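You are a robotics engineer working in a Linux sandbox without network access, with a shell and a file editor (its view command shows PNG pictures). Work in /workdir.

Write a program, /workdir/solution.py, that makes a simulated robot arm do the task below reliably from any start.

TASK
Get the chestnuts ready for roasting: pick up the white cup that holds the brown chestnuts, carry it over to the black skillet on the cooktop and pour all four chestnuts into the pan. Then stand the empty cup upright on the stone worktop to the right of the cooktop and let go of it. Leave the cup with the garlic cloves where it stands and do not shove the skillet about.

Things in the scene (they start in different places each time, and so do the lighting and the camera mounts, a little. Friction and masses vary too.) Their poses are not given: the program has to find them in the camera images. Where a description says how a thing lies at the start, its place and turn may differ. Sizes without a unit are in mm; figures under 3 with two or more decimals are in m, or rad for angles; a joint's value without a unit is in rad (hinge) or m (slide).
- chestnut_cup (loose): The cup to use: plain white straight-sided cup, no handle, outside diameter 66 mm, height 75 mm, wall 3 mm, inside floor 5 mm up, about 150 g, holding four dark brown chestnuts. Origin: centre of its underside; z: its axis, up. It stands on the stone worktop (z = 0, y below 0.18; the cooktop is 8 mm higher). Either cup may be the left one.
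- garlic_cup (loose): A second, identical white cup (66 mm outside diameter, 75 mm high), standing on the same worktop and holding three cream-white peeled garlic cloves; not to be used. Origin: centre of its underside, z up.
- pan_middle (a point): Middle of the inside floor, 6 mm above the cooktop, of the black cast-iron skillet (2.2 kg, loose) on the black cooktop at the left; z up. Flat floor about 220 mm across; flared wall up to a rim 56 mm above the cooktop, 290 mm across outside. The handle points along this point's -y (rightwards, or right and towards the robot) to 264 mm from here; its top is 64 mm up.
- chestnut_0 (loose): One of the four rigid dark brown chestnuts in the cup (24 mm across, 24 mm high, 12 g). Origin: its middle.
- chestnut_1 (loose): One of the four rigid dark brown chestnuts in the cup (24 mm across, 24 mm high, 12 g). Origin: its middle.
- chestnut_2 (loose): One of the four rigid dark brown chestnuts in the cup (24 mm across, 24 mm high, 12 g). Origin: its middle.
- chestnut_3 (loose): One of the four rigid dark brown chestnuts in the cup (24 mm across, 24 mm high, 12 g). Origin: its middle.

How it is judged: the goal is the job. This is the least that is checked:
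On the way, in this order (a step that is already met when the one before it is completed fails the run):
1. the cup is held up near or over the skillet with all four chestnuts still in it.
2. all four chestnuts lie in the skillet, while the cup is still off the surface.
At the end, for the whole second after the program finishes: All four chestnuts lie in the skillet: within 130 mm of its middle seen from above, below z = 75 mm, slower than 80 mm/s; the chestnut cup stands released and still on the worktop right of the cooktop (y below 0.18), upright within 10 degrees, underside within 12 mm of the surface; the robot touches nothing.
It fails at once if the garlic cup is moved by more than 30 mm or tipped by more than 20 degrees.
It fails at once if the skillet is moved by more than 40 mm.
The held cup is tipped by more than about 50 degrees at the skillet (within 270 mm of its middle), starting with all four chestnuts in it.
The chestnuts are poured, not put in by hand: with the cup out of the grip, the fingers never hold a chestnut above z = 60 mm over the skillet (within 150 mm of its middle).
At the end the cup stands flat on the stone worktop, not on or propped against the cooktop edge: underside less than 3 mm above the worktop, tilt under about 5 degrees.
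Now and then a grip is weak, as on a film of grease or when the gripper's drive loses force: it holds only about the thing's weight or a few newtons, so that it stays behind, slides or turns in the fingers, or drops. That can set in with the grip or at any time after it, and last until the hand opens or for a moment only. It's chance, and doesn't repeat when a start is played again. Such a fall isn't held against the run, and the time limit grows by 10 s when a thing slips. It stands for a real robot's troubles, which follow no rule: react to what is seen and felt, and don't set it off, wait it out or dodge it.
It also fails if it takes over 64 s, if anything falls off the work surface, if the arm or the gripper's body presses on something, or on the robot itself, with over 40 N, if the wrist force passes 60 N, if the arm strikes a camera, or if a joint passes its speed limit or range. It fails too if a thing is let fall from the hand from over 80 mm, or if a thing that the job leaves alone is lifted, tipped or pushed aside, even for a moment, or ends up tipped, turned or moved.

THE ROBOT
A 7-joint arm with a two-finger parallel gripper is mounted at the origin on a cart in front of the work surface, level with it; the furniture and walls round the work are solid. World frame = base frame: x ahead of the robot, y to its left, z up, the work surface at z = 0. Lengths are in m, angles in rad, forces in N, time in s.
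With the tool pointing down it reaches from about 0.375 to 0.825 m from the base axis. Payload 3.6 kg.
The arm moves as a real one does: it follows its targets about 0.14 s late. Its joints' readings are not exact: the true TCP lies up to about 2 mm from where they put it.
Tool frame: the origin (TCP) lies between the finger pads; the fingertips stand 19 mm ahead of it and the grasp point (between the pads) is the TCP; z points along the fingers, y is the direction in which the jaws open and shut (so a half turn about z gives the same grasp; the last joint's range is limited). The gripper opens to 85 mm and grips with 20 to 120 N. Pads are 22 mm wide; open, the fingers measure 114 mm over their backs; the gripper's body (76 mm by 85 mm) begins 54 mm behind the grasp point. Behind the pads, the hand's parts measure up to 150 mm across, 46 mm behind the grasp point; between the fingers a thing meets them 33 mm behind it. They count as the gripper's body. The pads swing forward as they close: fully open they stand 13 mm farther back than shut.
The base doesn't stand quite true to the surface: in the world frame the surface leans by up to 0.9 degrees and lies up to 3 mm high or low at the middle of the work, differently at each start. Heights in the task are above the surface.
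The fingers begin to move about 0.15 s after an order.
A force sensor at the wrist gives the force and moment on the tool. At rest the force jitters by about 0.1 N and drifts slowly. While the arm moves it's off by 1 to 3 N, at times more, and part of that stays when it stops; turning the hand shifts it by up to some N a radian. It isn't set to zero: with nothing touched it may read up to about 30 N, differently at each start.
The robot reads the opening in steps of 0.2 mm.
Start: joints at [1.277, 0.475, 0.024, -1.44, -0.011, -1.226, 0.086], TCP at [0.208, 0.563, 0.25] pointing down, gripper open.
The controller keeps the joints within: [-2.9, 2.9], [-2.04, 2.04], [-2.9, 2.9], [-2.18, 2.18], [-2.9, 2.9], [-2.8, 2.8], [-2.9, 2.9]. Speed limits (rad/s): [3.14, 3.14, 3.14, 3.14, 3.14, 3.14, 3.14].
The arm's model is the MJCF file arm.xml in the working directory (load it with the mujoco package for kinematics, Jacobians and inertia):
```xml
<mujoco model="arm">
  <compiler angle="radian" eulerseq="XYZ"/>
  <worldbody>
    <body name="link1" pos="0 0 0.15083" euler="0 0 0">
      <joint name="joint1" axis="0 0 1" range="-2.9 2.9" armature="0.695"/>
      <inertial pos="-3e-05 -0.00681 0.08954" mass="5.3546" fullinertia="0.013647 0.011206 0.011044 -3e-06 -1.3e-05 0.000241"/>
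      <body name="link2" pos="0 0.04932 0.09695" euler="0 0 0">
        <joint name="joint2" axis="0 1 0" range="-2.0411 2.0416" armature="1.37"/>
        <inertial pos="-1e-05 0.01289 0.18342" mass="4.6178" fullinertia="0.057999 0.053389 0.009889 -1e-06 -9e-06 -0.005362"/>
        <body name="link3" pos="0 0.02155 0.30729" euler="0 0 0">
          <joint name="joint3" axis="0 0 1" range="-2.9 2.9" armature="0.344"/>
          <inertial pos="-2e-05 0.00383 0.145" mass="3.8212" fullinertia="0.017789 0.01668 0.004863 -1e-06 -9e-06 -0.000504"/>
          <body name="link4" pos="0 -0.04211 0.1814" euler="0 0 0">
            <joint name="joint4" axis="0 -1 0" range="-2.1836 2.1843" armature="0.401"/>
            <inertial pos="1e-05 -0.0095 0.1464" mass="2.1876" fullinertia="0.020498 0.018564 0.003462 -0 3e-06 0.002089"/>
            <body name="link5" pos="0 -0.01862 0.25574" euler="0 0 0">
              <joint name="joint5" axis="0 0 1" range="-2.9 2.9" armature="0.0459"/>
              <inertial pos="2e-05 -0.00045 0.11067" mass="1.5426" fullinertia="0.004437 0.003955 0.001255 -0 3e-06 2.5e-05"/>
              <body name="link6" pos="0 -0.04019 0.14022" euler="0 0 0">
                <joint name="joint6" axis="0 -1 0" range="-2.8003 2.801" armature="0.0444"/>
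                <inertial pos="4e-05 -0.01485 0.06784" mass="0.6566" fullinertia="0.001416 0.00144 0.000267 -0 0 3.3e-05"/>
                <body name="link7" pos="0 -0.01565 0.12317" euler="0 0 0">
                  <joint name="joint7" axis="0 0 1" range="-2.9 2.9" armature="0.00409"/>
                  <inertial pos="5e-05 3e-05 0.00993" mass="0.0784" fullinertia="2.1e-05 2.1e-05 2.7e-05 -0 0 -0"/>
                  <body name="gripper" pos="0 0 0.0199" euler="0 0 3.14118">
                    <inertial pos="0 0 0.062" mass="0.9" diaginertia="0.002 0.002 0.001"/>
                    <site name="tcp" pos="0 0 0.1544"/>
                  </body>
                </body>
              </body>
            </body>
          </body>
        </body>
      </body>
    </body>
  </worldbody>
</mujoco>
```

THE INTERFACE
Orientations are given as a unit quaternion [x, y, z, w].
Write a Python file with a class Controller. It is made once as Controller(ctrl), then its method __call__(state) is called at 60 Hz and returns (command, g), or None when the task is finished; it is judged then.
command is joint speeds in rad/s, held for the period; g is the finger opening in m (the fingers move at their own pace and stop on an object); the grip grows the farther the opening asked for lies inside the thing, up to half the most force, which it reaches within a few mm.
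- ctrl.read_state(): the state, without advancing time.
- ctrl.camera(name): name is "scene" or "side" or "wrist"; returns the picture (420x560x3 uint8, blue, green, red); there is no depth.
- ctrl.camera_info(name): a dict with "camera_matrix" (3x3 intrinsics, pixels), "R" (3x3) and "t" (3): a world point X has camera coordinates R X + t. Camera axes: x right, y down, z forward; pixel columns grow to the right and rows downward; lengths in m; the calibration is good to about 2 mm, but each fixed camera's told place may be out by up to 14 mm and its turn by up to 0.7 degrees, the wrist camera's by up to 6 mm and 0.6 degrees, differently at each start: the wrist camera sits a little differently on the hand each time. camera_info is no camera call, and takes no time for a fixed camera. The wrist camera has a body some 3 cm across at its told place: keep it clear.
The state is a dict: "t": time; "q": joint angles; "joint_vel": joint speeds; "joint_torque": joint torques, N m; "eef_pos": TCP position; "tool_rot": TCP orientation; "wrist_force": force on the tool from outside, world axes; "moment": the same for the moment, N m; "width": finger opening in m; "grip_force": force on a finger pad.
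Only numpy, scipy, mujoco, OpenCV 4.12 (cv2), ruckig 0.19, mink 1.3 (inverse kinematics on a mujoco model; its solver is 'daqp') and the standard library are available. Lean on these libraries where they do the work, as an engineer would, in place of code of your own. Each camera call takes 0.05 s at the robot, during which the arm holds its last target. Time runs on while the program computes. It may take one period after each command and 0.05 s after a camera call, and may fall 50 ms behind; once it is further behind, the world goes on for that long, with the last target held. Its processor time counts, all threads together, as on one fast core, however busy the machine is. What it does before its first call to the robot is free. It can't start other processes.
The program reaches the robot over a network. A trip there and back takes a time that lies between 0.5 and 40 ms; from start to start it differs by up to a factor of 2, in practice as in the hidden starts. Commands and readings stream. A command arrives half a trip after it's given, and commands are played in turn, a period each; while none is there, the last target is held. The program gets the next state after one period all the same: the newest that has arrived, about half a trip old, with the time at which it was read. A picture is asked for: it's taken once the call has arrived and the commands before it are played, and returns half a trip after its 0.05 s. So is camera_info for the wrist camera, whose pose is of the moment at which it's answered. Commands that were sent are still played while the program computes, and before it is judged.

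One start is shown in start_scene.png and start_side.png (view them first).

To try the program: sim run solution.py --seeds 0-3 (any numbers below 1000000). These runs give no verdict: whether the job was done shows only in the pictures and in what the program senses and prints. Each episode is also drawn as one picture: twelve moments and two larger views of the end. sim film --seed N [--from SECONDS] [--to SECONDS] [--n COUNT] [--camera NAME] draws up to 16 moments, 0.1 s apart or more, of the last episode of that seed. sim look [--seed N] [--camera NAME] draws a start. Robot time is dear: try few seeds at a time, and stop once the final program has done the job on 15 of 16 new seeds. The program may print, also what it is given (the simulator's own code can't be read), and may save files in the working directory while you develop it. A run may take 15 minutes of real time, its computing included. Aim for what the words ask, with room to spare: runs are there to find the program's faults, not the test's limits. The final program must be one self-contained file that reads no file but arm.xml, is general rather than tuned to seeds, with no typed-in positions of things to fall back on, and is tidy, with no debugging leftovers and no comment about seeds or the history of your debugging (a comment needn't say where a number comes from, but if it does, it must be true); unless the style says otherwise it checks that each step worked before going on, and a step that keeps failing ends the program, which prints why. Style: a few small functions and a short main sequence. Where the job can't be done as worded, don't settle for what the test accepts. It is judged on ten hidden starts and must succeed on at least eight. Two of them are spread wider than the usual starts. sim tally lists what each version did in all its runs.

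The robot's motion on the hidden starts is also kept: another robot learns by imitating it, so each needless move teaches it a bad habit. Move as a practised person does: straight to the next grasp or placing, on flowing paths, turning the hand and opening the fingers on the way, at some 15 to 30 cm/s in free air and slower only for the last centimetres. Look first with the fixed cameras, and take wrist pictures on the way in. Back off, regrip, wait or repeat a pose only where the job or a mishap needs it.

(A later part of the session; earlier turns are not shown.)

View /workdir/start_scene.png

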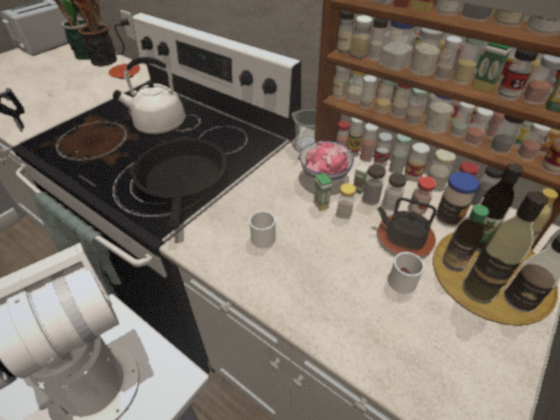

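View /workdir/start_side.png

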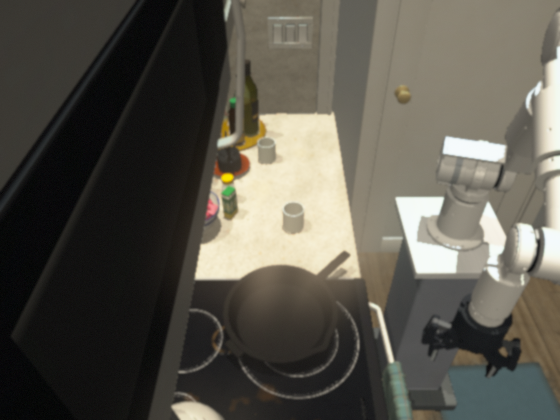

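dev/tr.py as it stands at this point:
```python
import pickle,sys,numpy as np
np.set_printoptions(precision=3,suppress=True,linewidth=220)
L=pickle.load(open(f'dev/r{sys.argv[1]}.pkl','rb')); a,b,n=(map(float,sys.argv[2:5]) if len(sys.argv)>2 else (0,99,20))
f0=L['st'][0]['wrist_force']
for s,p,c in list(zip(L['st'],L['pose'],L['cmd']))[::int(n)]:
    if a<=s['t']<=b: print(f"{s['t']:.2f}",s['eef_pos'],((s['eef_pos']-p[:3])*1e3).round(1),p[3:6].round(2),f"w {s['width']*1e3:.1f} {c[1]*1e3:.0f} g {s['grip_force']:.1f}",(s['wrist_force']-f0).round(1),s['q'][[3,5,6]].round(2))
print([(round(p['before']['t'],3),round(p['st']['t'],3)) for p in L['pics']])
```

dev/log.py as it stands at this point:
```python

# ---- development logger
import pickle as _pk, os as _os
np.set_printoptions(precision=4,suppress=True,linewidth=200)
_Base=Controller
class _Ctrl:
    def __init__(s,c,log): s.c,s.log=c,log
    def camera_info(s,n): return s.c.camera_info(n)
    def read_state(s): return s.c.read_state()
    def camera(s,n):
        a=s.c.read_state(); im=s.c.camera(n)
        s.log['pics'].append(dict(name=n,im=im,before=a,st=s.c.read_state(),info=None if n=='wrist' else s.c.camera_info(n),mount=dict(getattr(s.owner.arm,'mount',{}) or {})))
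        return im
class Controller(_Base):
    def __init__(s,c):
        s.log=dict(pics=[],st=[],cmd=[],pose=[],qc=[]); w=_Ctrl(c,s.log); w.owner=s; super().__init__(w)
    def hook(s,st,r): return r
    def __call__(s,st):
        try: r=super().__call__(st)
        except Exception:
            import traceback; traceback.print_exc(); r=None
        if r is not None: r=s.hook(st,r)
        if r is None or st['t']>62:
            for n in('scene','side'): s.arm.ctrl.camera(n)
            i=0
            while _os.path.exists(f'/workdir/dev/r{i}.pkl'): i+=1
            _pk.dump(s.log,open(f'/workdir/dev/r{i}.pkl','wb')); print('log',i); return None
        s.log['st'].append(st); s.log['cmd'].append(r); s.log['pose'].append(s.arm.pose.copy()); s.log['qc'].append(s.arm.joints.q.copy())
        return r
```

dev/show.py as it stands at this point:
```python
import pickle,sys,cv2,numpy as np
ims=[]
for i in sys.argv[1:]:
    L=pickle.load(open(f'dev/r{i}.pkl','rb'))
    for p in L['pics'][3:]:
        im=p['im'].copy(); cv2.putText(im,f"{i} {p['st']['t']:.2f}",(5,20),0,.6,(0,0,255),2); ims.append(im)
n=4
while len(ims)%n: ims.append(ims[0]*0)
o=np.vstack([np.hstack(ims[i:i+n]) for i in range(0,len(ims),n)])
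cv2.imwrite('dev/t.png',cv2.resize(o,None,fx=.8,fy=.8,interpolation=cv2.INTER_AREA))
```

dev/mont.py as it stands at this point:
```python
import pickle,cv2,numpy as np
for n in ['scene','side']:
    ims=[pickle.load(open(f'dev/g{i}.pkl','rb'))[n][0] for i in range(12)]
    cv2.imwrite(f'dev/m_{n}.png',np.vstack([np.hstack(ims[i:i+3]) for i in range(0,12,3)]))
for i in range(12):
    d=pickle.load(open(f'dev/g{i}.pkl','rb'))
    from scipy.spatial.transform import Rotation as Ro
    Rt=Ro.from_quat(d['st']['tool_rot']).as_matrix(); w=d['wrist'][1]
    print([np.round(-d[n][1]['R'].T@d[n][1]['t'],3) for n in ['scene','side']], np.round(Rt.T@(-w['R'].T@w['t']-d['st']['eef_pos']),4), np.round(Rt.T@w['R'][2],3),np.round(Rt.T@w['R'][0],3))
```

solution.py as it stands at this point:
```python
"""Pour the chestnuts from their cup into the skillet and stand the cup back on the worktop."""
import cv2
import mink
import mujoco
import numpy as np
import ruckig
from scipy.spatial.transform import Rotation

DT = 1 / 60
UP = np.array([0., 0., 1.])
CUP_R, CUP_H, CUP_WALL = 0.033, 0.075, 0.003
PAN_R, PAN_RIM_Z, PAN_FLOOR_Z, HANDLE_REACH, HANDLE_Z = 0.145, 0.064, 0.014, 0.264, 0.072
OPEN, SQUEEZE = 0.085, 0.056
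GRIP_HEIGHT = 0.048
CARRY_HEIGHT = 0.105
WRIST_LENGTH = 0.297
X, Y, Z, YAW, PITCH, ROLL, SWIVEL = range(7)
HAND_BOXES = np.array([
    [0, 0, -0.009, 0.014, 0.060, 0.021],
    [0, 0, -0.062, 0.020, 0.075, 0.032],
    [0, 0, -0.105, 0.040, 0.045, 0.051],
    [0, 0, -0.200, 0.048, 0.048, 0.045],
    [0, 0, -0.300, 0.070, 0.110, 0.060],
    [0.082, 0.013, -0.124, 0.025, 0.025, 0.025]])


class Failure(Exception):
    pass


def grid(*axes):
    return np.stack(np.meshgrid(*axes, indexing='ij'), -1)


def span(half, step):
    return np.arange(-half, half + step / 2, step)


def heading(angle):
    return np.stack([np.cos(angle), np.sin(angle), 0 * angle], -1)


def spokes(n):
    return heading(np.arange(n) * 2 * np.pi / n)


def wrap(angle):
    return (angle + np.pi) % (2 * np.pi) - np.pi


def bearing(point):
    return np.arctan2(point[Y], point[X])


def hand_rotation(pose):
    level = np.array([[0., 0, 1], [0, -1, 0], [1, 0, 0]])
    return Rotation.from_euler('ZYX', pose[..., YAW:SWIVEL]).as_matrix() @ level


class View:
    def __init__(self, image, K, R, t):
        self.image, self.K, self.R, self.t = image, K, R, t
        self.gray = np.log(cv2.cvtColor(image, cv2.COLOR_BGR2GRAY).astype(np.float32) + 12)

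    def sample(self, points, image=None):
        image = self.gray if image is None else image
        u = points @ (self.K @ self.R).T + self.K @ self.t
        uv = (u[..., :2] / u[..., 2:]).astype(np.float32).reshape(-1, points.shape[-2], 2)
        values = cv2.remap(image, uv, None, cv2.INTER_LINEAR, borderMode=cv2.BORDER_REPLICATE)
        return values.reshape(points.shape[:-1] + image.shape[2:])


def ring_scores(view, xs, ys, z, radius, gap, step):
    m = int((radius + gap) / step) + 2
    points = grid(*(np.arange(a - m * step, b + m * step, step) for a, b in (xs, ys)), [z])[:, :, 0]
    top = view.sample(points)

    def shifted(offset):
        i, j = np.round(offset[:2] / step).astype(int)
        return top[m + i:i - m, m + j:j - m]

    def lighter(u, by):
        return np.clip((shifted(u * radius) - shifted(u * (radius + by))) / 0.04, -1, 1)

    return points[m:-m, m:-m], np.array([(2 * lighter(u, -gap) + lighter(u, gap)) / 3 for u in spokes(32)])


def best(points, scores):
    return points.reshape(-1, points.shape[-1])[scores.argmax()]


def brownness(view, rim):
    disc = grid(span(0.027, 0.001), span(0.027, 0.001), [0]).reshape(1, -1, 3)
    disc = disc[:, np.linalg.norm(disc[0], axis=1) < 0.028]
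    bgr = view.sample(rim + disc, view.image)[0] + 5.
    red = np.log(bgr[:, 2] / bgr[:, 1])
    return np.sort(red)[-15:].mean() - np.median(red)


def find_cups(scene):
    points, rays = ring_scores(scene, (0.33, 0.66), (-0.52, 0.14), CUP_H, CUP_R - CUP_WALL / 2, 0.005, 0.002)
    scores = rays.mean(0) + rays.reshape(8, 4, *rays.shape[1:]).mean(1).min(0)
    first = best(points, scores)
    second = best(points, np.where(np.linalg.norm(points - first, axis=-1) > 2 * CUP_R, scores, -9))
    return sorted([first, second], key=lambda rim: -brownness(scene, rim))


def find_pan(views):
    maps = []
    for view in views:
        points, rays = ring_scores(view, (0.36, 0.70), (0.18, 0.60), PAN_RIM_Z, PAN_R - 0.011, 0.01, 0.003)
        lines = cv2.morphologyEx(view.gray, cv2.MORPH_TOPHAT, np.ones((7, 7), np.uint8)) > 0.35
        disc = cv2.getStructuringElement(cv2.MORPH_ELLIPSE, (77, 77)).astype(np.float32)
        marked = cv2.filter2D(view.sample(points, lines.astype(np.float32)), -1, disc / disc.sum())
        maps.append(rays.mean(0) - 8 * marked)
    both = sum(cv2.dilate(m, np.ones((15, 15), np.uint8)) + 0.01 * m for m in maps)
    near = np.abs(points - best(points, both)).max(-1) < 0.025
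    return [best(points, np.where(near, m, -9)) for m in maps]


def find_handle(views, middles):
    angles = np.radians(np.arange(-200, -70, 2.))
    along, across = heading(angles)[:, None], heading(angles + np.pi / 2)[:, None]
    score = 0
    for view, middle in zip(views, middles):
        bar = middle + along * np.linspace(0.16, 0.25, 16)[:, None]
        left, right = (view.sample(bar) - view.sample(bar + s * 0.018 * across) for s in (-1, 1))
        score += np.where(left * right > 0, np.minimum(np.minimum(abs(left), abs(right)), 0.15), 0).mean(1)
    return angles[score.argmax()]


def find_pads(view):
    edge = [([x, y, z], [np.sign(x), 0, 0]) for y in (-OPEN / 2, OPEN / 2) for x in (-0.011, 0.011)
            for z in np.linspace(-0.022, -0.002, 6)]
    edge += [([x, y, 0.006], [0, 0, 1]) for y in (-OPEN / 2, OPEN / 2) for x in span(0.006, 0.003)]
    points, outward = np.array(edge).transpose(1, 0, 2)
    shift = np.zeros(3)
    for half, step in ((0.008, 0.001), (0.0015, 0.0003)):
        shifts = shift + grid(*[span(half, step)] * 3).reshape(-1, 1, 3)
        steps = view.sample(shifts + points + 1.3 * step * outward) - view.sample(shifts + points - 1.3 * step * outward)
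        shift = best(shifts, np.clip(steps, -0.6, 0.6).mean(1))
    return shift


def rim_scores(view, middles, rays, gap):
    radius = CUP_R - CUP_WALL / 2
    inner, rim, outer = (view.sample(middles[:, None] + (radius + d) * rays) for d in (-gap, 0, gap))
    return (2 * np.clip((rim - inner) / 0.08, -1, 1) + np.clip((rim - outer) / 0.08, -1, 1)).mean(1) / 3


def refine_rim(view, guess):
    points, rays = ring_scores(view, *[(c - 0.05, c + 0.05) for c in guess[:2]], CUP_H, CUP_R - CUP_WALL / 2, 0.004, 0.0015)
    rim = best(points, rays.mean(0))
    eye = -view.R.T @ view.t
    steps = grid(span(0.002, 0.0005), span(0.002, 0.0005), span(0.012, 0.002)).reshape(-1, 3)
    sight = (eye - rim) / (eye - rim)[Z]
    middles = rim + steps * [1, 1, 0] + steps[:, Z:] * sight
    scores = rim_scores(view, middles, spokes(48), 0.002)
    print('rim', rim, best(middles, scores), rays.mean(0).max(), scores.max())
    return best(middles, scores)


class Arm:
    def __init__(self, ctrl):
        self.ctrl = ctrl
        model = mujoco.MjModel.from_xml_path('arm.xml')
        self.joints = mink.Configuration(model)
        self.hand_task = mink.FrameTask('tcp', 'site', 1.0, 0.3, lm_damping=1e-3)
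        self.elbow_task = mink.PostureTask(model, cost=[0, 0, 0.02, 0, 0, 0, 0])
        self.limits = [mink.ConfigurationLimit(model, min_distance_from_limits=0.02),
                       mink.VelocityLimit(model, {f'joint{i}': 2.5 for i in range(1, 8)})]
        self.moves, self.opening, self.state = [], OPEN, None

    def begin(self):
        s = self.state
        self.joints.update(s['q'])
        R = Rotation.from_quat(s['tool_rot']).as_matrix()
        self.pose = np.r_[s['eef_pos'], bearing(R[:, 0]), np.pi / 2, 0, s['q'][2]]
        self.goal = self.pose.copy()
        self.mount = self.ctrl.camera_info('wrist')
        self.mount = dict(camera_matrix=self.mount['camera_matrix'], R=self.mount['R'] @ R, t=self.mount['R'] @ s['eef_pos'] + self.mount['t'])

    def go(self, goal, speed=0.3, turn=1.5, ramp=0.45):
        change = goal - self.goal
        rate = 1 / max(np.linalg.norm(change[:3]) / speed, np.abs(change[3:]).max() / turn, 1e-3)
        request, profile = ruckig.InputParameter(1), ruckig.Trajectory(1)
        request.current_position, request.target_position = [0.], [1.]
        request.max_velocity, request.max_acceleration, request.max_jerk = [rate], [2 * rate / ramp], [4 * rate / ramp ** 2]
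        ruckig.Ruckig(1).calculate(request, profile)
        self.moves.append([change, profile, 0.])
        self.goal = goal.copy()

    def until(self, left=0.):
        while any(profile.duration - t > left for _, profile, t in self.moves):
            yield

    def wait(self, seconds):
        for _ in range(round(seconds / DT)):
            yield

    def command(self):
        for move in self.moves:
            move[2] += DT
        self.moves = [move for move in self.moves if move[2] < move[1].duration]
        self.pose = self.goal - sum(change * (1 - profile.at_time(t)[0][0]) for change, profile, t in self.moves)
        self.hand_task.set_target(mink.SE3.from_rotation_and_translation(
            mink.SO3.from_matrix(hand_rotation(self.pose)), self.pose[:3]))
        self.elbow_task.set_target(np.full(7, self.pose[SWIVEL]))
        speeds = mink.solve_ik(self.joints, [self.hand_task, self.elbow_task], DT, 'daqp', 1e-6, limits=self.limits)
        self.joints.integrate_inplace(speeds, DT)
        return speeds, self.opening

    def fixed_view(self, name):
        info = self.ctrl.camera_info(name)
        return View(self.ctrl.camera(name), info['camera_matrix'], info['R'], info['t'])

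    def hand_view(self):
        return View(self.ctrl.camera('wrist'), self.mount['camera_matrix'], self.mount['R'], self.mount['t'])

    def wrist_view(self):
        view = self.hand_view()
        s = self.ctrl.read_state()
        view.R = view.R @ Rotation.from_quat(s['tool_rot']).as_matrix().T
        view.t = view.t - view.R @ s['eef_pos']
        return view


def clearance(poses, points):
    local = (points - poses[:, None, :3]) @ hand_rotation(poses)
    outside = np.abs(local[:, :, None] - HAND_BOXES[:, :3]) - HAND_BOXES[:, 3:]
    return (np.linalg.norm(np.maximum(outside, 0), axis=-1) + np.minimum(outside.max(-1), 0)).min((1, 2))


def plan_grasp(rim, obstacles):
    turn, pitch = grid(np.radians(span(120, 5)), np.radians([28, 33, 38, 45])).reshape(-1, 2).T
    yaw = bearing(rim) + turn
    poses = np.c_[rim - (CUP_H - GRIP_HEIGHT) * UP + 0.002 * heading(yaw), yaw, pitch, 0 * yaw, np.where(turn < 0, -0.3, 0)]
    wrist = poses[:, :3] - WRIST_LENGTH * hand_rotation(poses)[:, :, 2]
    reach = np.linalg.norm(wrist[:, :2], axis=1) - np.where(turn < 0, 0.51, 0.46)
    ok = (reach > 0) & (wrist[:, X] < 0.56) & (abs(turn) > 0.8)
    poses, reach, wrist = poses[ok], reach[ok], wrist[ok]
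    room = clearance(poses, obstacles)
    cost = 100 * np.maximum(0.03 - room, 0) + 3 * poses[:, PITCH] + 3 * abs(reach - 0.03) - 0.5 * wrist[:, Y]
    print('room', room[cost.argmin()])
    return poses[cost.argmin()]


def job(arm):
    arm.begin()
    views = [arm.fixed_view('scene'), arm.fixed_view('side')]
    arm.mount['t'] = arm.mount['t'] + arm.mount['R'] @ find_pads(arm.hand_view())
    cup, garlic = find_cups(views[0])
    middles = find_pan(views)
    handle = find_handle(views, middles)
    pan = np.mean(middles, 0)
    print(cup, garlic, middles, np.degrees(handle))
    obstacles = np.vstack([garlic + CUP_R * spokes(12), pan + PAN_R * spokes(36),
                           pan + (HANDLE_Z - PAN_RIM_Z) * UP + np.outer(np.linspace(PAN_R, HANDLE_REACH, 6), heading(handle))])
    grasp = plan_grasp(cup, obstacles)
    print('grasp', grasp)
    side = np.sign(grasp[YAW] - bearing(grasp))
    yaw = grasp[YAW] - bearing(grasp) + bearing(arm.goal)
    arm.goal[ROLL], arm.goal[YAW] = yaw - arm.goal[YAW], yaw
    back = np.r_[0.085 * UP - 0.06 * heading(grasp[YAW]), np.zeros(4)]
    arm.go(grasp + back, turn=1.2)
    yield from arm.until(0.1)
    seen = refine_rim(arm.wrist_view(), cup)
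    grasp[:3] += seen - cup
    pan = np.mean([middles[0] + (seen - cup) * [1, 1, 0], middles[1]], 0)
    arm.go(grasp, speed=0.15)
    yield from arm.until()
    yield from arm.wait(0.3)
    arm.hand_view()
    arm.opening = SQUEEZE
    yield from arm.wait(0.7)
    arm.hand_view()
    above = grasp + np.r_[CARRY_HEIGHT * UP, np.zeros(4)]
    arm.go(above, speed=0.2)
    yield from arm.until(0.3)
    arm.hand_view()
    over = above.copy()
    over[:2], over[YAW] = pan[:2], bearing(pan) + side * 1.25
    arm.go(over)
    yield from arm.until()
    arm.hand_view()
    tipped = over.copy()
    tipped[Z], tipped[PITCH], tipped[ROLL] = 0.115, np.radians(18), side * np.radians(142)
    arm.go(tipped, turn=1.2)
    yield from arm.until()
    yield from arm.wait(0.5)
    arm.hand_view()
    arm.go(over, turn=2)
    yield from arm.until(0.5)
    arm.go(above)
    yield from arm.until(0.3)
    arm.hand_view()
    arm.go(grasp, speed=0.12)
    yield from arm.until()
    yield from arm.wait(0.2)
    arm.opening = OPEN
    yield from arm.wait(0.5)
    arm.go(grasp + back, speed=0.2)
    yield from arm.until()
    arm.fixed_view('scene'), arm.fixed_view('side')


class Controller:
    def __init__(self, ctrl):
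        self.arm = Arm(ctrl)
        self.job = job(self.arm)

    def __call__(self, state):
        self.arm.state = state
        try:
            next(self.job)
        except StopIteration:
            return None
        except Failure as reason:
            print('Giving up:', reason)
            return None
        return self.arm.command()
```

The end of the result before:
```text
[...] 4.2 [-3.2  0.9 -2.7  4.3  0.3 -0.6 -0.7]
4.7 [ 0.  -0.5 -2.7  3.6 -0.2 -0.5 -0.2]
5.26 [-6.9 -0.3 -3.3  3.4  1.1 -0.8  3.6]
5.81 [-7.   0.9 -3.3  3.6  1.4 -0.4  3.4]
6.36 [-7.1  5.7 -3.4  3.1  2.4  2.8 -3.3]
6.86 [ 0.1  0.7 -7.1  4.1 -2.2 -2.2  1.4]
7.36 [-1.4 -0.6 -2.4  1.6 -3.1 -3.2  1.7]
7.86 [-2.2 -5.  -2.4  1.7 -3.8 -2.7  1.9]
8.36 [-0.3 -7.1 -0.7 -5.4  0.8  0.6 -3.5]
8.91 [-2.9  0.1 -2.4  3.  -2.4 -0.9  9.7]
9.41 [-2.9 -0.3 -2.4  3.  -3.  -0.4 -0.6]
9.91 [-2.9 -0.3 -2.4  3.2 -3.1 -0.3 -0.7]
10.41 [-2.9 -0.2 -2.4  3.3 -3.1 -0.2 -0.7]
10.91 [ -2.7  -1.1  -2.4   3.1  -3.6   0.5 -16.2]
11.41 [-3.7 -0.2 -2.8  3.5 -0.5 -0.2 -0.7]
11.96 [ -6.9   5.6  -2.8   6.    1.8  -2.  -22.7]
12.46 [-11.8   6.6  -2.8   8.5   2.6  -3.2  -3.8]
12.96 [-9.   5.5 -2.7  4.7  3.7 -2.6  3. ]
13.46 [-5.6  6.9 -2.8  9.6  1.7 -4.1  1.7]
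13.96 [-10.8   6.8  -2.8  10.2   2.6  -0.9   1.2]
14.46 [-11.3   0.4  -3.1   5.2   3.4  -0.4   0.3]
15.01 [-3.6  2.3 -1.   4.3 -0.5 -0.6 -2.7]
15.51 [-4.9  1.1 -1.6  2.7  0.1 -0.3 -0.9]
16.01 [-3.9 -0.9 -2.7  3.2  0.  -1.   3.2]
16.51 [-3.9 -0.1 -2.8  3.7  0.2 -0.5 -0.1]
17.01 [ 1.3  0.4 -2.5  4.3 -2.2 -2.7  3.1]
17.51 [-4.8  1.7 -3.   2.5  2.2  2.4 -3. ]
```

```bash
cd /workdir; python - <<'E'
s=open('solution.py').read()
s=s.replace('''        view = self.hand_view()
        s = self.ctrl.read_state()
        view.R = view.R @ Rotation.from_quat(s['tool_rot']).as_matrix().T
        view.t = view.t - view.R @ s['eef_pos']
''','''        before, view, after = self.ctrl.read_state(), self.hand_view(), self.ctrl.read_state()
        share = 1 - 0.05 / max(after['t'] - before['t'], 0.05)
        turn = Rotation.from_quat([before['tool_rot'], after['tool_rot']]).mean([1 - share, share])
        view.R = view.R @ turn.as_matrix().T
        view.t = view.t - view.R @ ((1 - share) * before['eef_pos'] + share * after['eef_pos'])
''')
s=s.replace('''        return speeds, self.opening
''','''        self.sent.append((self.state['t'], self.joints.q))
        due = next((q for t, q in self.sent if t > self.state['t'] - 0.165))
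        trim = 2.5 * np.clip(due - self.state['q'], -0.006, 0.006) * (abs(self.state['joint_vel']) < 0.2)
        return speeds + trim, self.opening
''').replace("self.moves, self.opening, self.state = [], OPEN, None","self.moves, self.opening, self.state = [], OPEN, None\n        self.sent = deque(maxlen=15)").replace("import cv2","from collections import deque\n\nimport cv2")
s=s.replace('''    yield from arm.wait(0.3)
    arm.hand_view()
    arm.opening = SQUEEZE
    yield from arm.wait(0.7)
''','''    arm.opening = SQUEEZE
    yield from arm.wait(0.15)
    arm.hand_view()
    yield from arm.wait(0.3)
''').replace("0.002 * heading(yaw)","0.003 * heading(yaw)")
s=s.replace('''    tipped[Z], tipped[PITCH], tipped[ROLL] = 0.115, np.radians(18), side * np.radians(142)
    arm.go(tipped, turn=1.2)
    yield from arm.until()
    yield from arm.wait(0.5)
''','''    tipped[Z], tipped[PITCH], tipped[ROLL] = 0.125, np.radians(15), side * np.radians(148)
    arm.go(tipped, turn=1.5, ramp=0.7)
    yield from arm.until()
    yield from arm.wait(0.3)
''').replace('''    arm.go(over)
''','''    over[:3] += 0.04 * heading(over[YAW] + side * 0.7)
    arm.go(over)
''').replace("    arm.fixed_view('scene'), arm.fixed_view('side')\n","").replace("    print(cup, garlic, middles, np.degrees(handle))\n","")
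open('solution.py','w').write(s)
E
cat >> dev/log.py <<'E'
E
cat > dev/sum.py <<'E'
import pickle,sys,numpy as np
for i in sys.argv[1:]:
    L=pickle.load(open(f'dev/r{i}.pkl','rb')); out=[];last=None
    for s,c in zip(L['st'],L['cmd']):
        k=(s['width']*1e3,s['grip_force'],c[1]*1e3)
        if last is None or (abs(k[0]-last[0])>(.7 if s['grip_force']>0 else 9) or abs(k[1]-last[1])>12 or k[2]!=last[2]): out.append(f"{s['t']:.2f}:w{k[0]:.1f}/g{k[1]:.0f}/c{k[2]:.0f}");last=k
    print(i,' '.join(out))
E
cat solution.py dev/log.py > dev/run.py; sim run dev/run.py --seeds 2-9 | grep -v drawn; python dev/sum.py {2..9}
```

```text
seed 2: ran (18.99 s)
  peaks (forces smoothed over 0.04 s; joint_speed as a share of its limit): {'wrist_N': 5.19, 'joint_speed': 0.59}
  printed:
    room 0.04046753997146007
    grasp [ 0.4983 -0.218   0.048   0.717   0.4887  0.      0.    ]
    rim [ 0.506  -0.2295  0.075 ] [ 0.507  -0.2283  0.073 ] 0.875 0.93635625
    log 5
seed 3: ran (16.81 s)
  peaks (forces smoothed over 0.04 s; joint_speed as a share of its limit): {'wrist_N': 7.62, 'joint_speed': 0.58}
  printed:
    room 0.03496853537600244
    grasp [ 0.5546 -0.0809  0.048  -1.3616  0.4887 -0.     -0.3   ]
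    rim [ 0.5595 -0.0785  0.075 ] [ 0.559  -0.0783  0.073 ] 0.87989444 0.9861708
    log 3
seed 4: ran (17.16 s)
  peaks (forces smoothed over 0.04 s; joint_speed as a share of its limit): {'wrist_N': 5.72, 'joint_speed': 0.58}
  printed:
    room 0.0525521888907957
    grasp [ 0.4411 -0.1049  0.048  -1.8849  0.4887 -0.     -0.3   ]
    rim [ 0.4445 -0.1115  0.075 ] [ 0.4459 -0.1076  0.079 ] 0.7469099 0.9835513
    log 2
seed 5: ran (16.52 s)
  peaks (forces smoothed over 0.04 s; joint_speed as a share of its limit): {'wrist_N': 8.18, 'joint_speed': 0.59}
  printed:
    room 0.02968103696701815
    grasp [0.4365 0.005  0.048  1.4009 0.4887 0.     0.    ]
    rim [0.4355 0.0015 0.075 ] [0.4353 0.0045 0.071 ] 0.8892925 0.92710716
    log 4
seed 6: ran (18.99 s)
  peaks (forces smoothed over 0.04 s; joint_speed as a share of its limit): {'wrist_N': 7.17, 'joint_speed': 0.59}
  printed:
    room 0.09732444385344174
    grasp [ 0.5587 -0.2326  0.048   0.4743  0.4887  0.      0.    ]
    rim [ 0.545  -0.2435  0.075 ] [ 0.543  -0.2445  0.077 ] 0.91055125 0.9998159
    log 6
seed 7: ran (19.34 s)
  peaks (forces smoothed over 0.04 s; joint_speed as a share of its limit): {'wrist_N': 5.71, 'joint_speed': 0.59}
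  printed:
    room 0.07216673060219929
    grasp [ 0.5627 -0.2648  0.048   0.4292  0.4887  0.      0.    ]
    rim [ 0.5715 -0.2665  0.075 ] [ 0.5715 -0.266   0.075 ] 0.9616346 1.0
    log 7
seed 8: ran (17.04 s)
  peaks (forces smoothed over 0.04 s; joint_speed as a share of its limit): {'wrist_N': 7.12, 'joint_speed': 0.58}
  printed:
    room 0.040310673156088106
    grasp [ 0.5544 -0.117   0.048  -1.4247  0.4887 -0.     -0.3   ]
    rim [ 0.5385 -0.1115  0.075 ] [ 0.539 -0.112  0.075] 0.97327125 0.9999519
    log 8
seed 9: ran (19.57 s)
  peaks (forces smoothed over 0.04 s; joint_speed as a share of its limit): {'wrist_N': 7.12, 'joint_speed': 0.71}
  printed:
    room 0.04797365124278666
    grasp [ 0.437  -0.3508  0.048  -1.8931  0.4887 -0.     -0.3   ]
    rim [ 0.4405 -0.3605  0.075 ] [ 0.4414 -0.3571  0.079 ] 0.92995155 1.0
    log 9
8 run
2 0.00:w85.4/g0/c85 3.95:w85.0/g0/c56 4.18:w75.0/g0/c56 4.25:w65.8/g0/c56 4.27:w63.7/g66/c56 14.28:w63.5/g66/c85 14.44:w65.0/g5/c85 14.53:w76.2/g0/c85
3 0.00:w85.4/g0/c85 4.00:w85.0/g0/c56 4.23:w75.0/g0/c56 4.27:w70.5/g1/c56 4.28:w68.2/g0/c56 4.30:w66.0/g45/c56 4.32:w65.4/g66/c56 13.93:w65.2/g67/c85 14.09:w66.7/g16/c85 14.11:w68.8/g0/c85 14.18:w77.9/g0/c85
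4 0.00:w85.4/g0/c85 3.95:w85.0/g0/c56 4.18:w75.0/g0/c56 4.25:w65.8/g0/c56 4.27:w64.1/g70/c56 13.64:w63.7/g66/c85 13.81:w65.2/g7/c85 13.89:w76.4/g0/c85
5 0.00:w85.4/g0/c85 4.62:w85.0/g0/c56 4.86:w73.9/g0/c56 4.89:w69.4/g2/c56 4.91:w67.1/g2/c56 4.92:w65.2/g70/c56 16.11:w65.0/g66/c85 16.27:w66.5/g14/c85 16.29:w68.6/g0/c85 16.38:w79.8/g0/c85
6 0.00:w85.4/g0/c85 4.58:w85.0/g0/c56 4.82:w75.0/g0/c56 4.87:w68.2/g0/c56 4.88:w65.8/g5/c56 4.90:w64.4/g67/c56 16.11:w64.1/g66/c85 16.27:w65.4/g8/c85 16.34:w74.5/g0/c85 16.43:w84.5/g0/c85
7 0.00:w85.4/g0/c85 4.80:w85.0/g0/c56 5.03:w75.0/g0/c56 5.08:w68.2/g1/c56 5.10:w65.8/g33/c56 5.12:w65.0/g66/c56 5.30:w63.3/g74/c56 16.46:w63.3/g73/c85 16.62:w64.6/g1/c85 16.69:w73.7/g0/c85 16.77:w84.1/g0/c85
8 0.00:w85.4/g0/c85 4.10:w85.0/g0/c56 4.33:w75.0/g0/c56 4.38:w68.2/g1/c56 4.40:w65.8/g21/c56 4.42:w64.8/g66/c56 14.16:w64.6/g66/c85 14.32:w66.0/g12/c85 14.34:w68.0/g0/c85 14.41:w77.1/g0/c85
9 0.00:w85.4/g0/c85 4.74:w85.0/g0/c56 4.97:w75.0/g0/c56 5.03:w68.2/g2/c56 5.04:w66.0/g48/c56 5.06:w65.4/g66/c56 16.69:w65.4/g68/c85 16.86:w66.7/g13/c85 16.88:w69.0/g0/c85 16.96:w80.1/g0/c85
```

```bash
cd /workdir; cat > dev/show2.py <<'E'
import pickle,sys,cv2,numpy as np
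rows=[]
for i in sys.argv[1:]:
    L=pickle.load(open(f'dev/r{i}.pkl','rb')); P=L['pics'][3:]; ims=[]
    for k in (0,1,4,5,6,-1):
        p=P[k]; im=p['im'].copy()
        if k==-1: im=cv2.resize(im[130:400,130:490],(560,420))
        cv2.putText(im,f"{i} {p['st']['t']:.2f}",(5,30),0,1,(0,0,255),2); ims.append(im)
    rows.append(np.hstack(ims))
cv2.imwrite('dev/t.png',cv2.resize(np.vstack(rows),None,fx=.56,fy=.56,interpolation=cv2.INTER_AREA))
E
python dev/show2.py {2..9}; python dev/tr.py 7 3.5 7 6
```

View /workdir/dev/t.png

```text
3.55 [ 0.502 -0.27   0.136] [-5.8 18.9  2.6] [0.43 0.49 0.  ] w 85.0 85 g 0.0 [-0.4 -0.2 -0.1] [-1.89 -1.08 -2.44]
3.70 [ 0.506 -0.283  0.133] [-3.   6.3  1. ] [0.43 0.49 0.  ] w 85.0 85 g 0.0 [-0.9 -1.7 -0.3] [-1.88 -1.08 -2.45]
3.80 [ 0.509 -0.283  0.133] [-2.3  5.7  3.5] [0.43 0.49 0.  ] w 85.0 85 g 0.0 [-0.5 -1.1 -0.1] [-1.88 -1.09 -2.46]
3.90 [ 0.512 -0.282  0.131] [-4.9  4.6  9.1] [0.43 0.49 0.  ] w 85.0 85 g 0.0 [-0.2  0.5  1.4] [-1.87 -1.09 -2.46]
4.00 [ 0.515 -0.285  0.125] [-10.5  -1.9  13.8] [0.43 0.49 0.  ] w 85.0 85 g 0.0 [-0.4 -1.   0.6] [-1.87 -1.08 -2.47]
4.10 [ 0.52  -0.287  0.115] [-14.7  -7.5  16.1] [0.43 0.49 0.  ] w 85.0 85 g 0.0 [-1.  -1.5  0.6] [-1.86 -1.07 -2.49]
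4.20 [ 0.527 -0.285  0.104] [-16.1  -8.9  16.3] [0.43 0.49 0.  ] w 85.0 85 g 0.0 [-1.4 -2.2  0.4] [-1.86 -1.06 -2.51]
4.30 [ 0.538 -0.279  0.093] [-14.   -5.5  16.7] [0.43 0.49 0.  ] w 85.0 85 g 0.0 [-1.8 -1.3  0.2] [-1.85 -1.05 -2.53]
4.40 [ 0.55  -0.27   0.081] [-11.5  -0.8  16.4] [0.43 0.49 0.  ] w 85.0 85 g 0.0 [-0.3 -1.8 -0.1] [-1.84 -1.04 -2.55]
4.50 [ 0.558 -0.268  0.07 ] [-10.4  -0.6  14.4] [0.43 0.49 0.  ] w 85.0 85 g 0.0 [-1.3 -0.8 -0.3] [-1.83 -1.03 -2.56]
4.60 [ 0.565 -0.265  0.06 ] [-7.3 -0.2  9.7] [0.43 0.49 0.  ] w 85.0 85 g 0.0 [-0.7 -0.7 -0.1] [-1.82 -1.02 -2.58]
4.70 [ 0.57  -0.265  0.052] [-3.9 -0.1  4. ] [0.43 0.49 0.  ] w 85.0 85 g 0.0 [-0.5 -1.   0.4] [-1.81 -1.02 -2.59]
4.80 [ 0.573 -0.265  0.048] [-1.7 -0.6  0.5] [0.43 0.49 0.  ] w 85.0 56 g 0.0 [-1.  -0.8  0.7] [-1.81 -1.01 -2.6 ]
4.90 [ 0.573 -0.266  0.047] [-0.8 -1.2 -0.6] [0.43 0.49 0.  ] w 85.0 56 g 0.0 [-0.8 -1.   0.4] [-1.8  -1.01 -2.6 ]
5.05 [ 0.574 -0.266  0.047] [-0.4 -1.4 -0.7] [0.43 0.49 0.  ] w 72.8 56 g 0.0 [-0.7 -0.9  0.5] [-1.8  -1.01 -2.6 ]
5.15 [ 0.574 -0.266  0.048] [ 0.1 -1.6 -0.4] [0.43 0.49 0.  ] w 65.0 56 g 66.3 [-2.1 -0.9  6.9] [-1.8  -1.01 -2.6 ]
5.25 [ 0.574 -0.266  0.048] [ 0.1 -1.6 -0.4] [0.43 0.49 0.  ] w 65.0 56 g 66.4 [-2.2 -1.6  6.1] [-1.8  -1.01 -2.6 ]
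5.40 [ 0.574 -0.266  0.047] [ 0.1 -1.2 -0.8] [0.43 0.49 0.  ] w 63.3 56 g 72.6 [-0.6 -0.8 -0.4] [-1.8  -1.01 -2.6 ]
5.50 [ 0.574 -0.266  0.047] [ 0.2 -1.  -3.7] [0.43 0.49 0.  ] w 63.3 56 g 72.6 [-0.7 -1.3  1. ] [-1.8  -1.01 -2.6 ]
5.60 [ 0.574 -0.265  0.047] [ -0.3  -0.5 -13. ] [0.43 0.49 0.  ] w 63.3 56 g 72.6 [-0.4 -0.8 -2.2] [-1.8  -1.01 -2.6 ]
5.70 [ 0.574 -0.265  0.053] [ -0.7   0.1 -23.4] [0.43 0.49 0.  ] w 63.3 56 g 72.5 [-0.3 -1.  -3.6] [-1.81 -1.01 -2.58]
5.80 [ 0.574 -0.265  0.067] [ -0.5   0.2 -28.9] [0.43 0.49 0.  ] w 63.3 56 g 72.5 [-1.4 -0.8 -2.5] [-1.81 -1.01 -2.55]
5.90 [ 0.574 -0.265  0.086] [ -0.    0.  -30.5] [0.43 0.49 0.  ] w 63.3 56 g 72.5 [-1.  -0.9 -1.7] [-1.81 -1.01 -2.52]
6.00 [ 0.574 -0.265  0.105] [  0.2  -0.2 -29.1] [0.43 0.49 0.  ] w 63.3 56 g 72.5 [-0.6 -0.9 -2. ] [-1.81 -1.01 -2.47]
6.15 [ 0.574 -0.265  0.13 ] [  0.2  -0.7 -16.8] [0.43 0.49 0.  ] w 63.3 56 g 72.5 [-0.5 -0.4 -1.5] [-1.81 -1.01 -2.42]
6.25 [ 0.574 -0.264  0.141] [  0.2  -5.  -11.6] [0.44 0.49 0.  ] w 63.3 56 g 72.5 [-1.  -0.3 -1.1] [-1.81 -1.01 -2.39]
6.35 [ 0.574 -0.26   0.149] [  1.8 -17.6  -4.3] [0.48 0.49 0.  ] w 63.3 56 g 72.5 [-0.6 -1.7 -1. ] [-1.81 -1.02 -2.37]
6.45 [ 0.572 -0.251  0.152] [  2.8 -34.   -0.6] [0.54 0.49 0.  ] w 63.3 56 g 72.5 [ 0.1 -1.2 -1.3] [-1.82 -1.03 -2.37]
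6.55 [ 0.567 -0.235  0.153] [  1.6 -47.4  -0.4] [0.6  0.49 0.  ] w 63.3 56 g 72.5 [-2.3 -2.4 -2.5] [-1.83 -1.04 -2.38]
6.65 [ 0.567 -0.205  0.153] [  4.  -47.1   0.5] [0.67 0.49 0.  ] w 63.3 56 g 72.5 [-0.  -1.2 -0.9] [-1.85 -1.06 -2.39]
6.75 [ 0.565 -0.172  0.154] [  6.1 -43.7   0.9] [0.73 0.49 0.  ] w 63.3 56 g 72.5 [-1.3 -2.2 -1.8] [-1.87 -1.08 -2.41]
6.85 [ 0.563 -0.138  0.154] [  7.1 -40.1   1. ] [0.8  0.49 0.  ] w 63.3 56 g 72.5 [ 0.6 -0.4 -1.4] [-1.88 -1.09 -2.42]
6.95 [ 0.559 -0.109  0.154] [  6.6 -40.6   0.8] [0.87 0.49 0.  ] w 63.3 56 g 72.5 [-1.3 -0.7 -1.7] [-1.89 -1.11 -2.43]
[(0.0, 0.05), (0.05, 0.1), (0.1, 0.15), (3.55, 3.6), (4.95, 5.0), (5.3, 5.35), (6.033, 6.083), (8.583, 8.642), (11.375, 11.425), (14.875, 14.925), (17.942, 17.992), (17.992, 18.042)]
```

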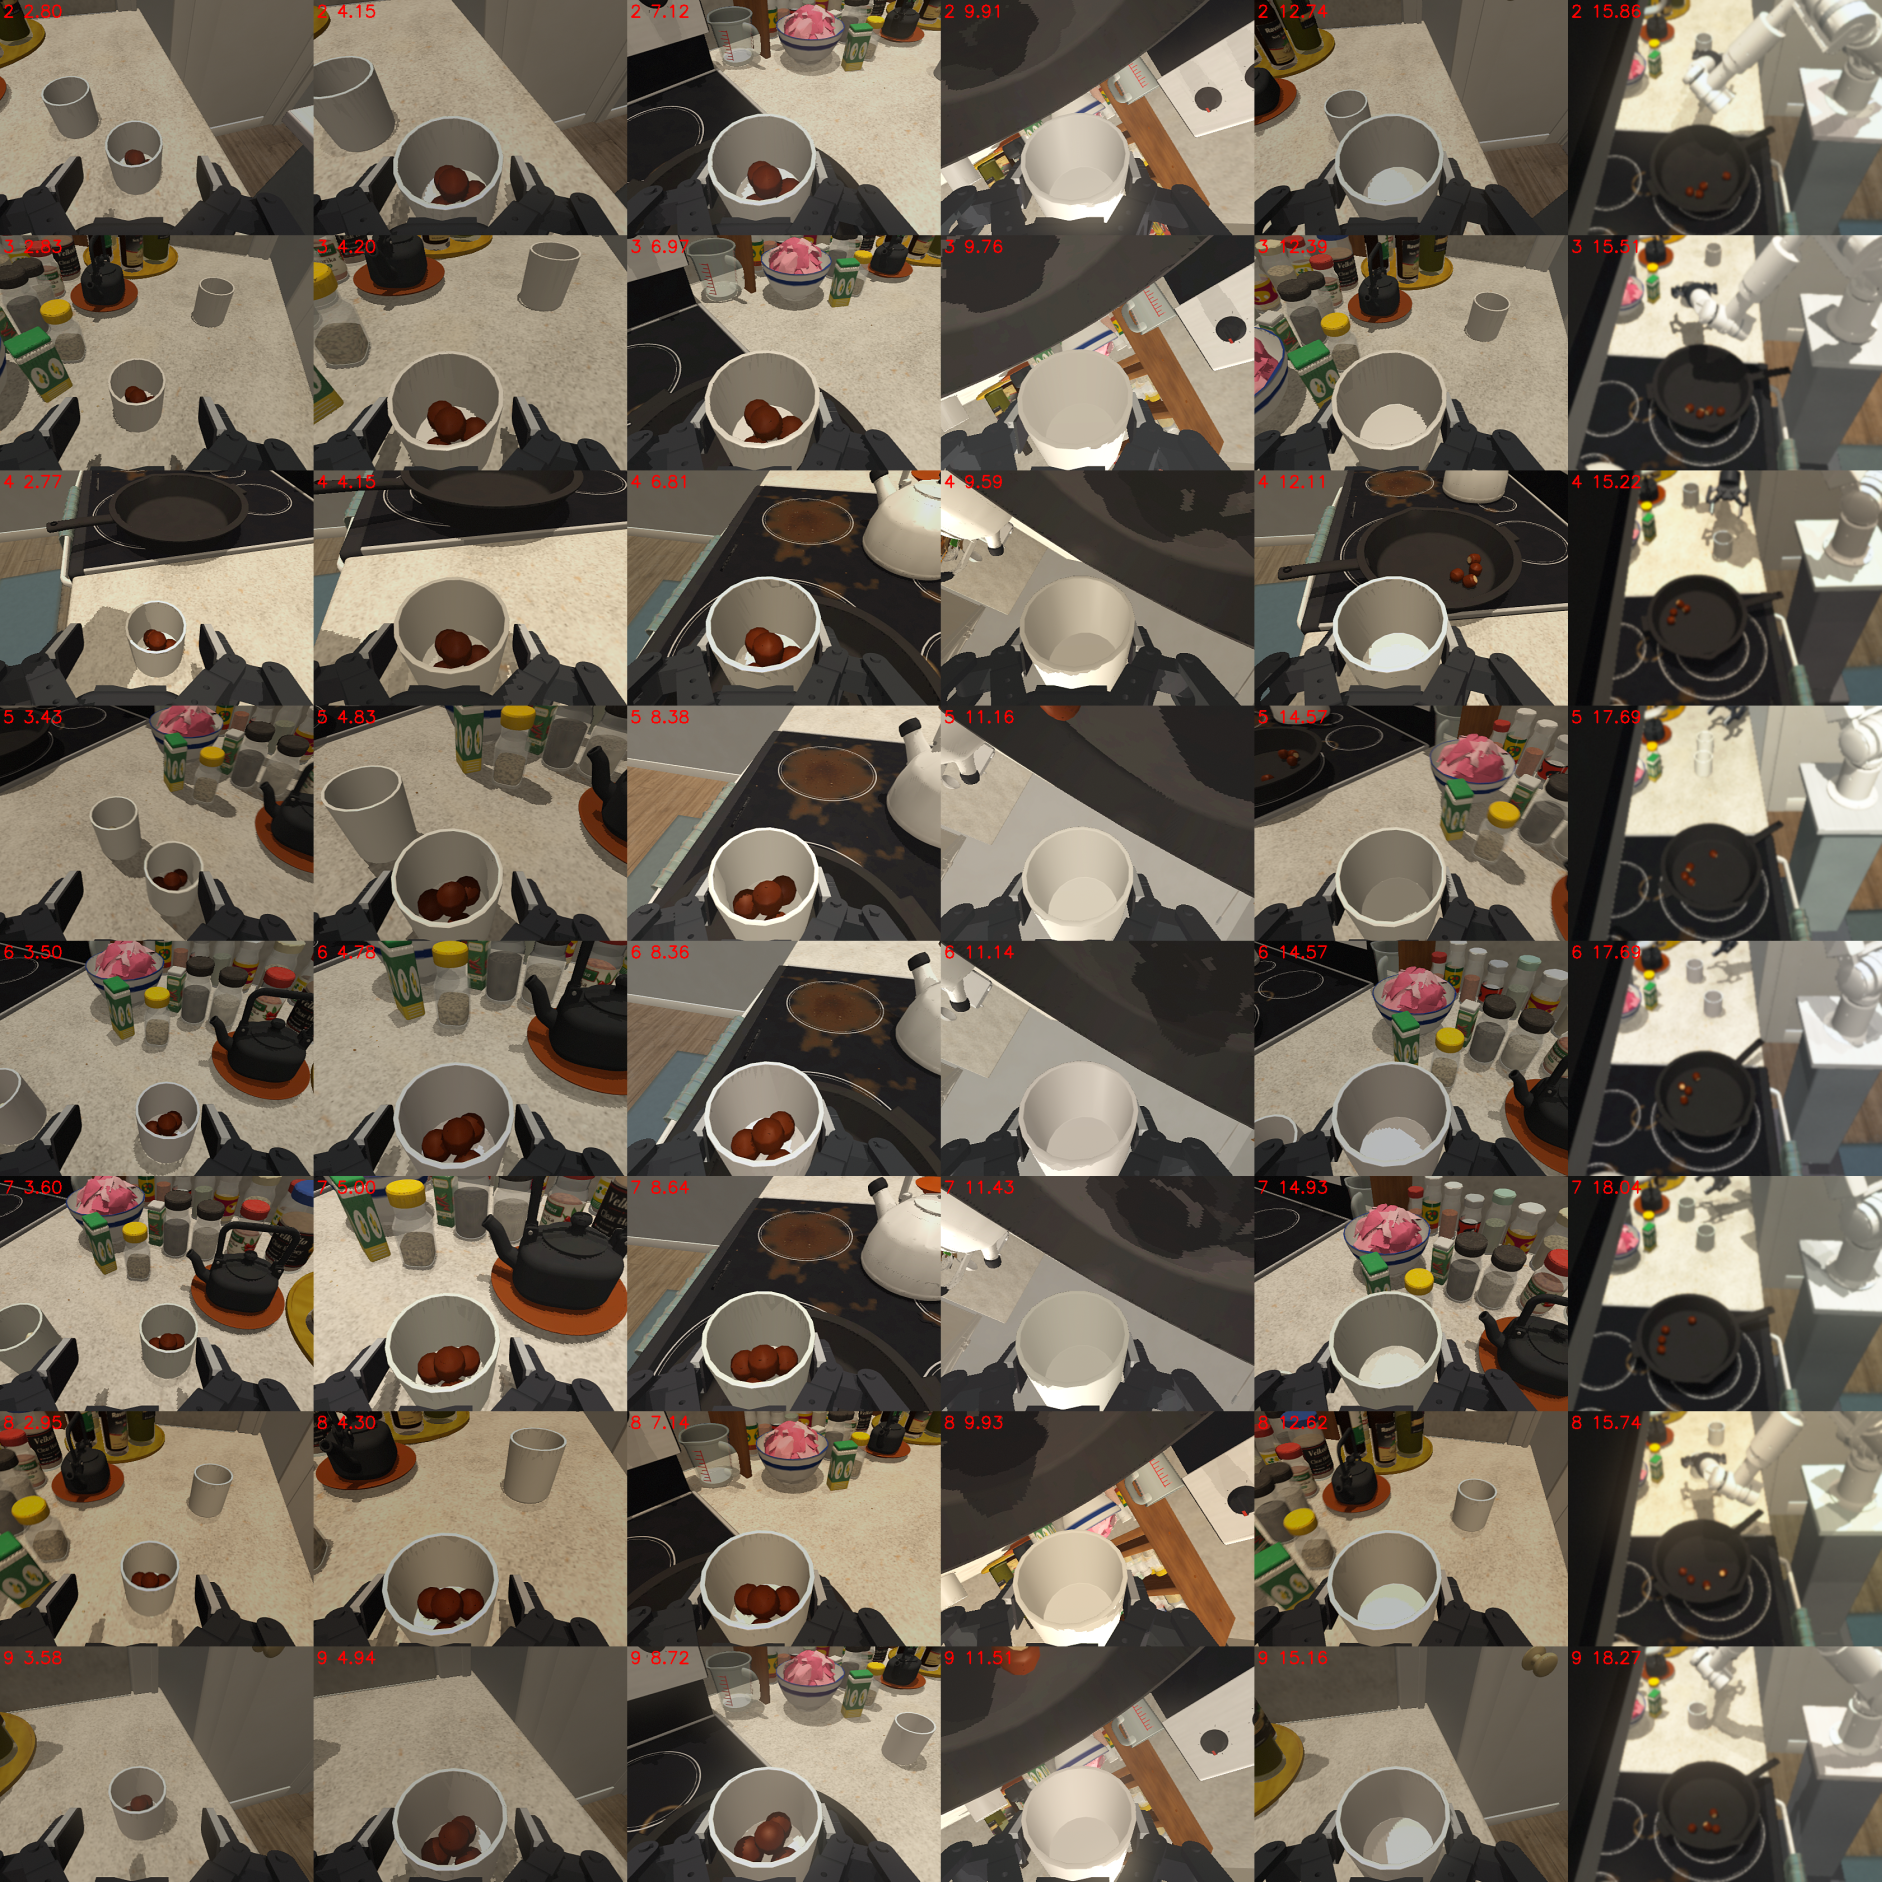

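```bash
cd /workdir; cat > dev/t7.py <<'E'
import sys,pickle,time; sys.path.insert(0,'.')
from solution import *
np.set_printoptions(precision=2,suppress=True,linewidth=200)
def pk(sc,G,n=3):
    sc=sc.copy();o=[]
    for _ in range(n):
        p=best(G,sc);o.append(sc.max());sc[np.linalg.norm(G-p,axis=-1)<.066]=-9
    return np.array(o)
for i in range(12):
    d=pickle.load(open(f'dev/g{i}.pkl','rb'));n='scene'
    V=View(d[n][0],d[n][1]['camera_matrix'],d[n][1]['R'],d[n][1]['t'])
    G,rays=ring_scores(V,(0.33, 0.68), (-0.52, 0.16),CUP_H,.0315,.005,.002)
    a=(rays.mean(0) + rays.reshape(8, 4, *rays.shape[1:]).mean(1).min(0))/2
    top=V.sample(G)
    disc=cv2.getStructuringElement(cv2.MORPH_ELLIPSE,(45,45)).astype(np.float32);disc/=disc.sum()
    light=np.median(top)
    dark=cv2.filter2D((top<light-.8).astype(np.float32),-1,disc)
    col=np.log(V.sample(G,V.image)+12.); ch=col[...,2]-col[...,1]; ch=abs(ch-np.median(ch))
    cf=cv2.filter2D((ch>.12).astype(np.float32),-1,disc)
    print(i,pk(a,G),pk(a-2*dark,G),pk(a-2*dark-2*cf,G))
E
python dev/t7.py
cat > dev/t8.py <<'E'
import sys,pickle,time; sys.path.insert(0,'.')
from solution import *
np.set_printoptions(precision=1,suppress=True,linewidth=200)
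def fit(view,h,levels):
    for half,step,ah,ast,gap in levels:
        H=h+grid(span(half,step),span(half,step),np.radians(span(ah,ast))).reshape(-1,3)
        c,s,_=spokes(32).T; a=H[:,2:]
        rays=np.stack([c*np.sin(a),s+0*a,c*np.cos(a)],-1)
        M=np.c_[H[:,0],0*H[:,0],H[:,1]][:,None]
        i,r,o=(view.sample(M+(.0315+d)*rays) for d in(-gap,0,gap))
        sc=(np.minimum(abs(r-i)/.08,1)+np.minimum(abs(r-o)/.08,1)).mean(1)/2
        sc=(2*np.clip((r-i)/.08,-1,1)+np.minimum(abs(r-o)/.08,1)).mean(1)/3
        w=np.exp((sc-sc.max())/.01); h=w@H/w.sum()
    return h,sc.max()
for i in range(2,10):
    L=pickle.load(open(f'dev/r{i}.pkl','rb'));o=[]
    for p in L['pics'][5:10]:
        m=p['mount'];V=View(p['im'],m['camera_matrix'],m['R'],m['t']);a=np.radians(28);t=time.time()
        h,s=fit(V,np.array([.027*np.cos(a),-.027*np.sin(a)-.003,a]),[(.0075,.0015,8,8,.003),(.002,.0007,6,2,.002)])
        o.append(f"{h*[1e3,1e3,57.3]} {s:.2f}")
    print(i,*o,round(time.time()-t,3))
E
python dev/t8.py
```

```text
0 [0.72 0.53 0.37] [0.72 0.53 0.3 ] [0.72 0.53 0.3 ]
1 [0.91 0.89 0.42] [0.89 0.86 0.42] [0.89 0.77 0.42]
2 [0.86 0.7  0.49] [0.83 0.7  0.32] [0.78 0.7  0.32]
3 [0.74 0.57 0.41] [0.74 0.57 0.37] [0.74 0.57 0.37]
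4 [0.58 0.49 0.41] [0.58 0.49 0.41] [0.53 0.49 0.41]
5 [0.58 0.55 0.42] [0.58 0.55 0.42] [0.58 0.52 0.42]
6 [0.53 0.5  0.39] [0.53 0.5  0.39] [0.53 0.44 0.39]
7 [0.7  0.64 0.43] [0.7  0.64 0.35] [0.7  0.61 0.35]
8 [0.57 0.56 0.39] [0.57 0.56 0.39] [0.57 0.56 0.39]
9 [0.66 0.57 0.38] [0.57 0.55 0.38] [0.57 0.45 0.38]
10 [0.89 0.85 0.44] [0.89 0.85 0.44] [0.89 0.85 0.44]
11 [0.98 0.81 0.4 ] [0.98 0.81 0.31] [0.98 0.81 0.31]
2 [ 23.1 -13.9  27.9] 0.97 [ 22.6 -13.8  27. ] 0.96 [ 22.6 -13.6  28. ] 0.96 [ 22.7 -15.2  28.3] 0.63 [ 21.9 -13.   30.2] 0.89 0.007
3 [ 22.4 -11.6  29.3] 1.00 [ 22.2 -11.7  29.3] 0.99 [ 22.5 -12.2  28.7] 1.00 [ 22.2 -13.1  32.1] 0.65 [ 21.8 -12.2  31.8] 1.00 0.006
4 [ 24.4 -16.4  28.7] 1.00 [ 24.3 -16.3  28.1] 0.99 [ 23.8 -16.   28.6] 1.00 [ 23.5 -17.6  28.3] 0.56 [ 24.1 -16.   28.8] 0.89 0.005
5 [ 23.2 -14.1  28.3] 1.00 [ 23.  -13.7  28.8] 1.00 [ 22.8 -13.5  29. ] 1.00 [ 21.9 -13.9  32.7] 0.91 [ 22.9 -14.   29.7] 1.00 0.005
6 [ 22.5 -15.9  27. ] 1.00 [ 22.3 -15.5  27.7] 0.99 [ 21.9 -15.2  28. ] 1.00 [ 21.6 -16.   28.8] 0.77 [ 21.6 -15.5  29.7] 0.94 0.007
7 [ 24.8 -12.4  27. ] 1.00 [ 24.8 -12.1  26.8] 1.00 [ 24.7 -12.2  27.1] 1.00 [ 23.8 -12.1  30.1] 0.82 [ 24.3 -12.7  28.2] 0.92 0.007
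8 [ 23.8 -15.4  26.3] 0.98 [ 23.6 -15.   26.5] 0.97 [ 23.1 -15.   27.6] 0.99 [ 22.8 -15.6  29.1] 0.81 [ 23.2 -15.4  28.8] 0.94 0.007
9 [ 20.7 -14.7  28.3] 0.99 [ 20.8 -15.   28.5] 0.99 [ 20.8 -15.1  28.2] 1.00 [ 19.3 -15.1  30.6] 0.66 [ 19.4 -14.3  33.2] 0.96 0.006
```

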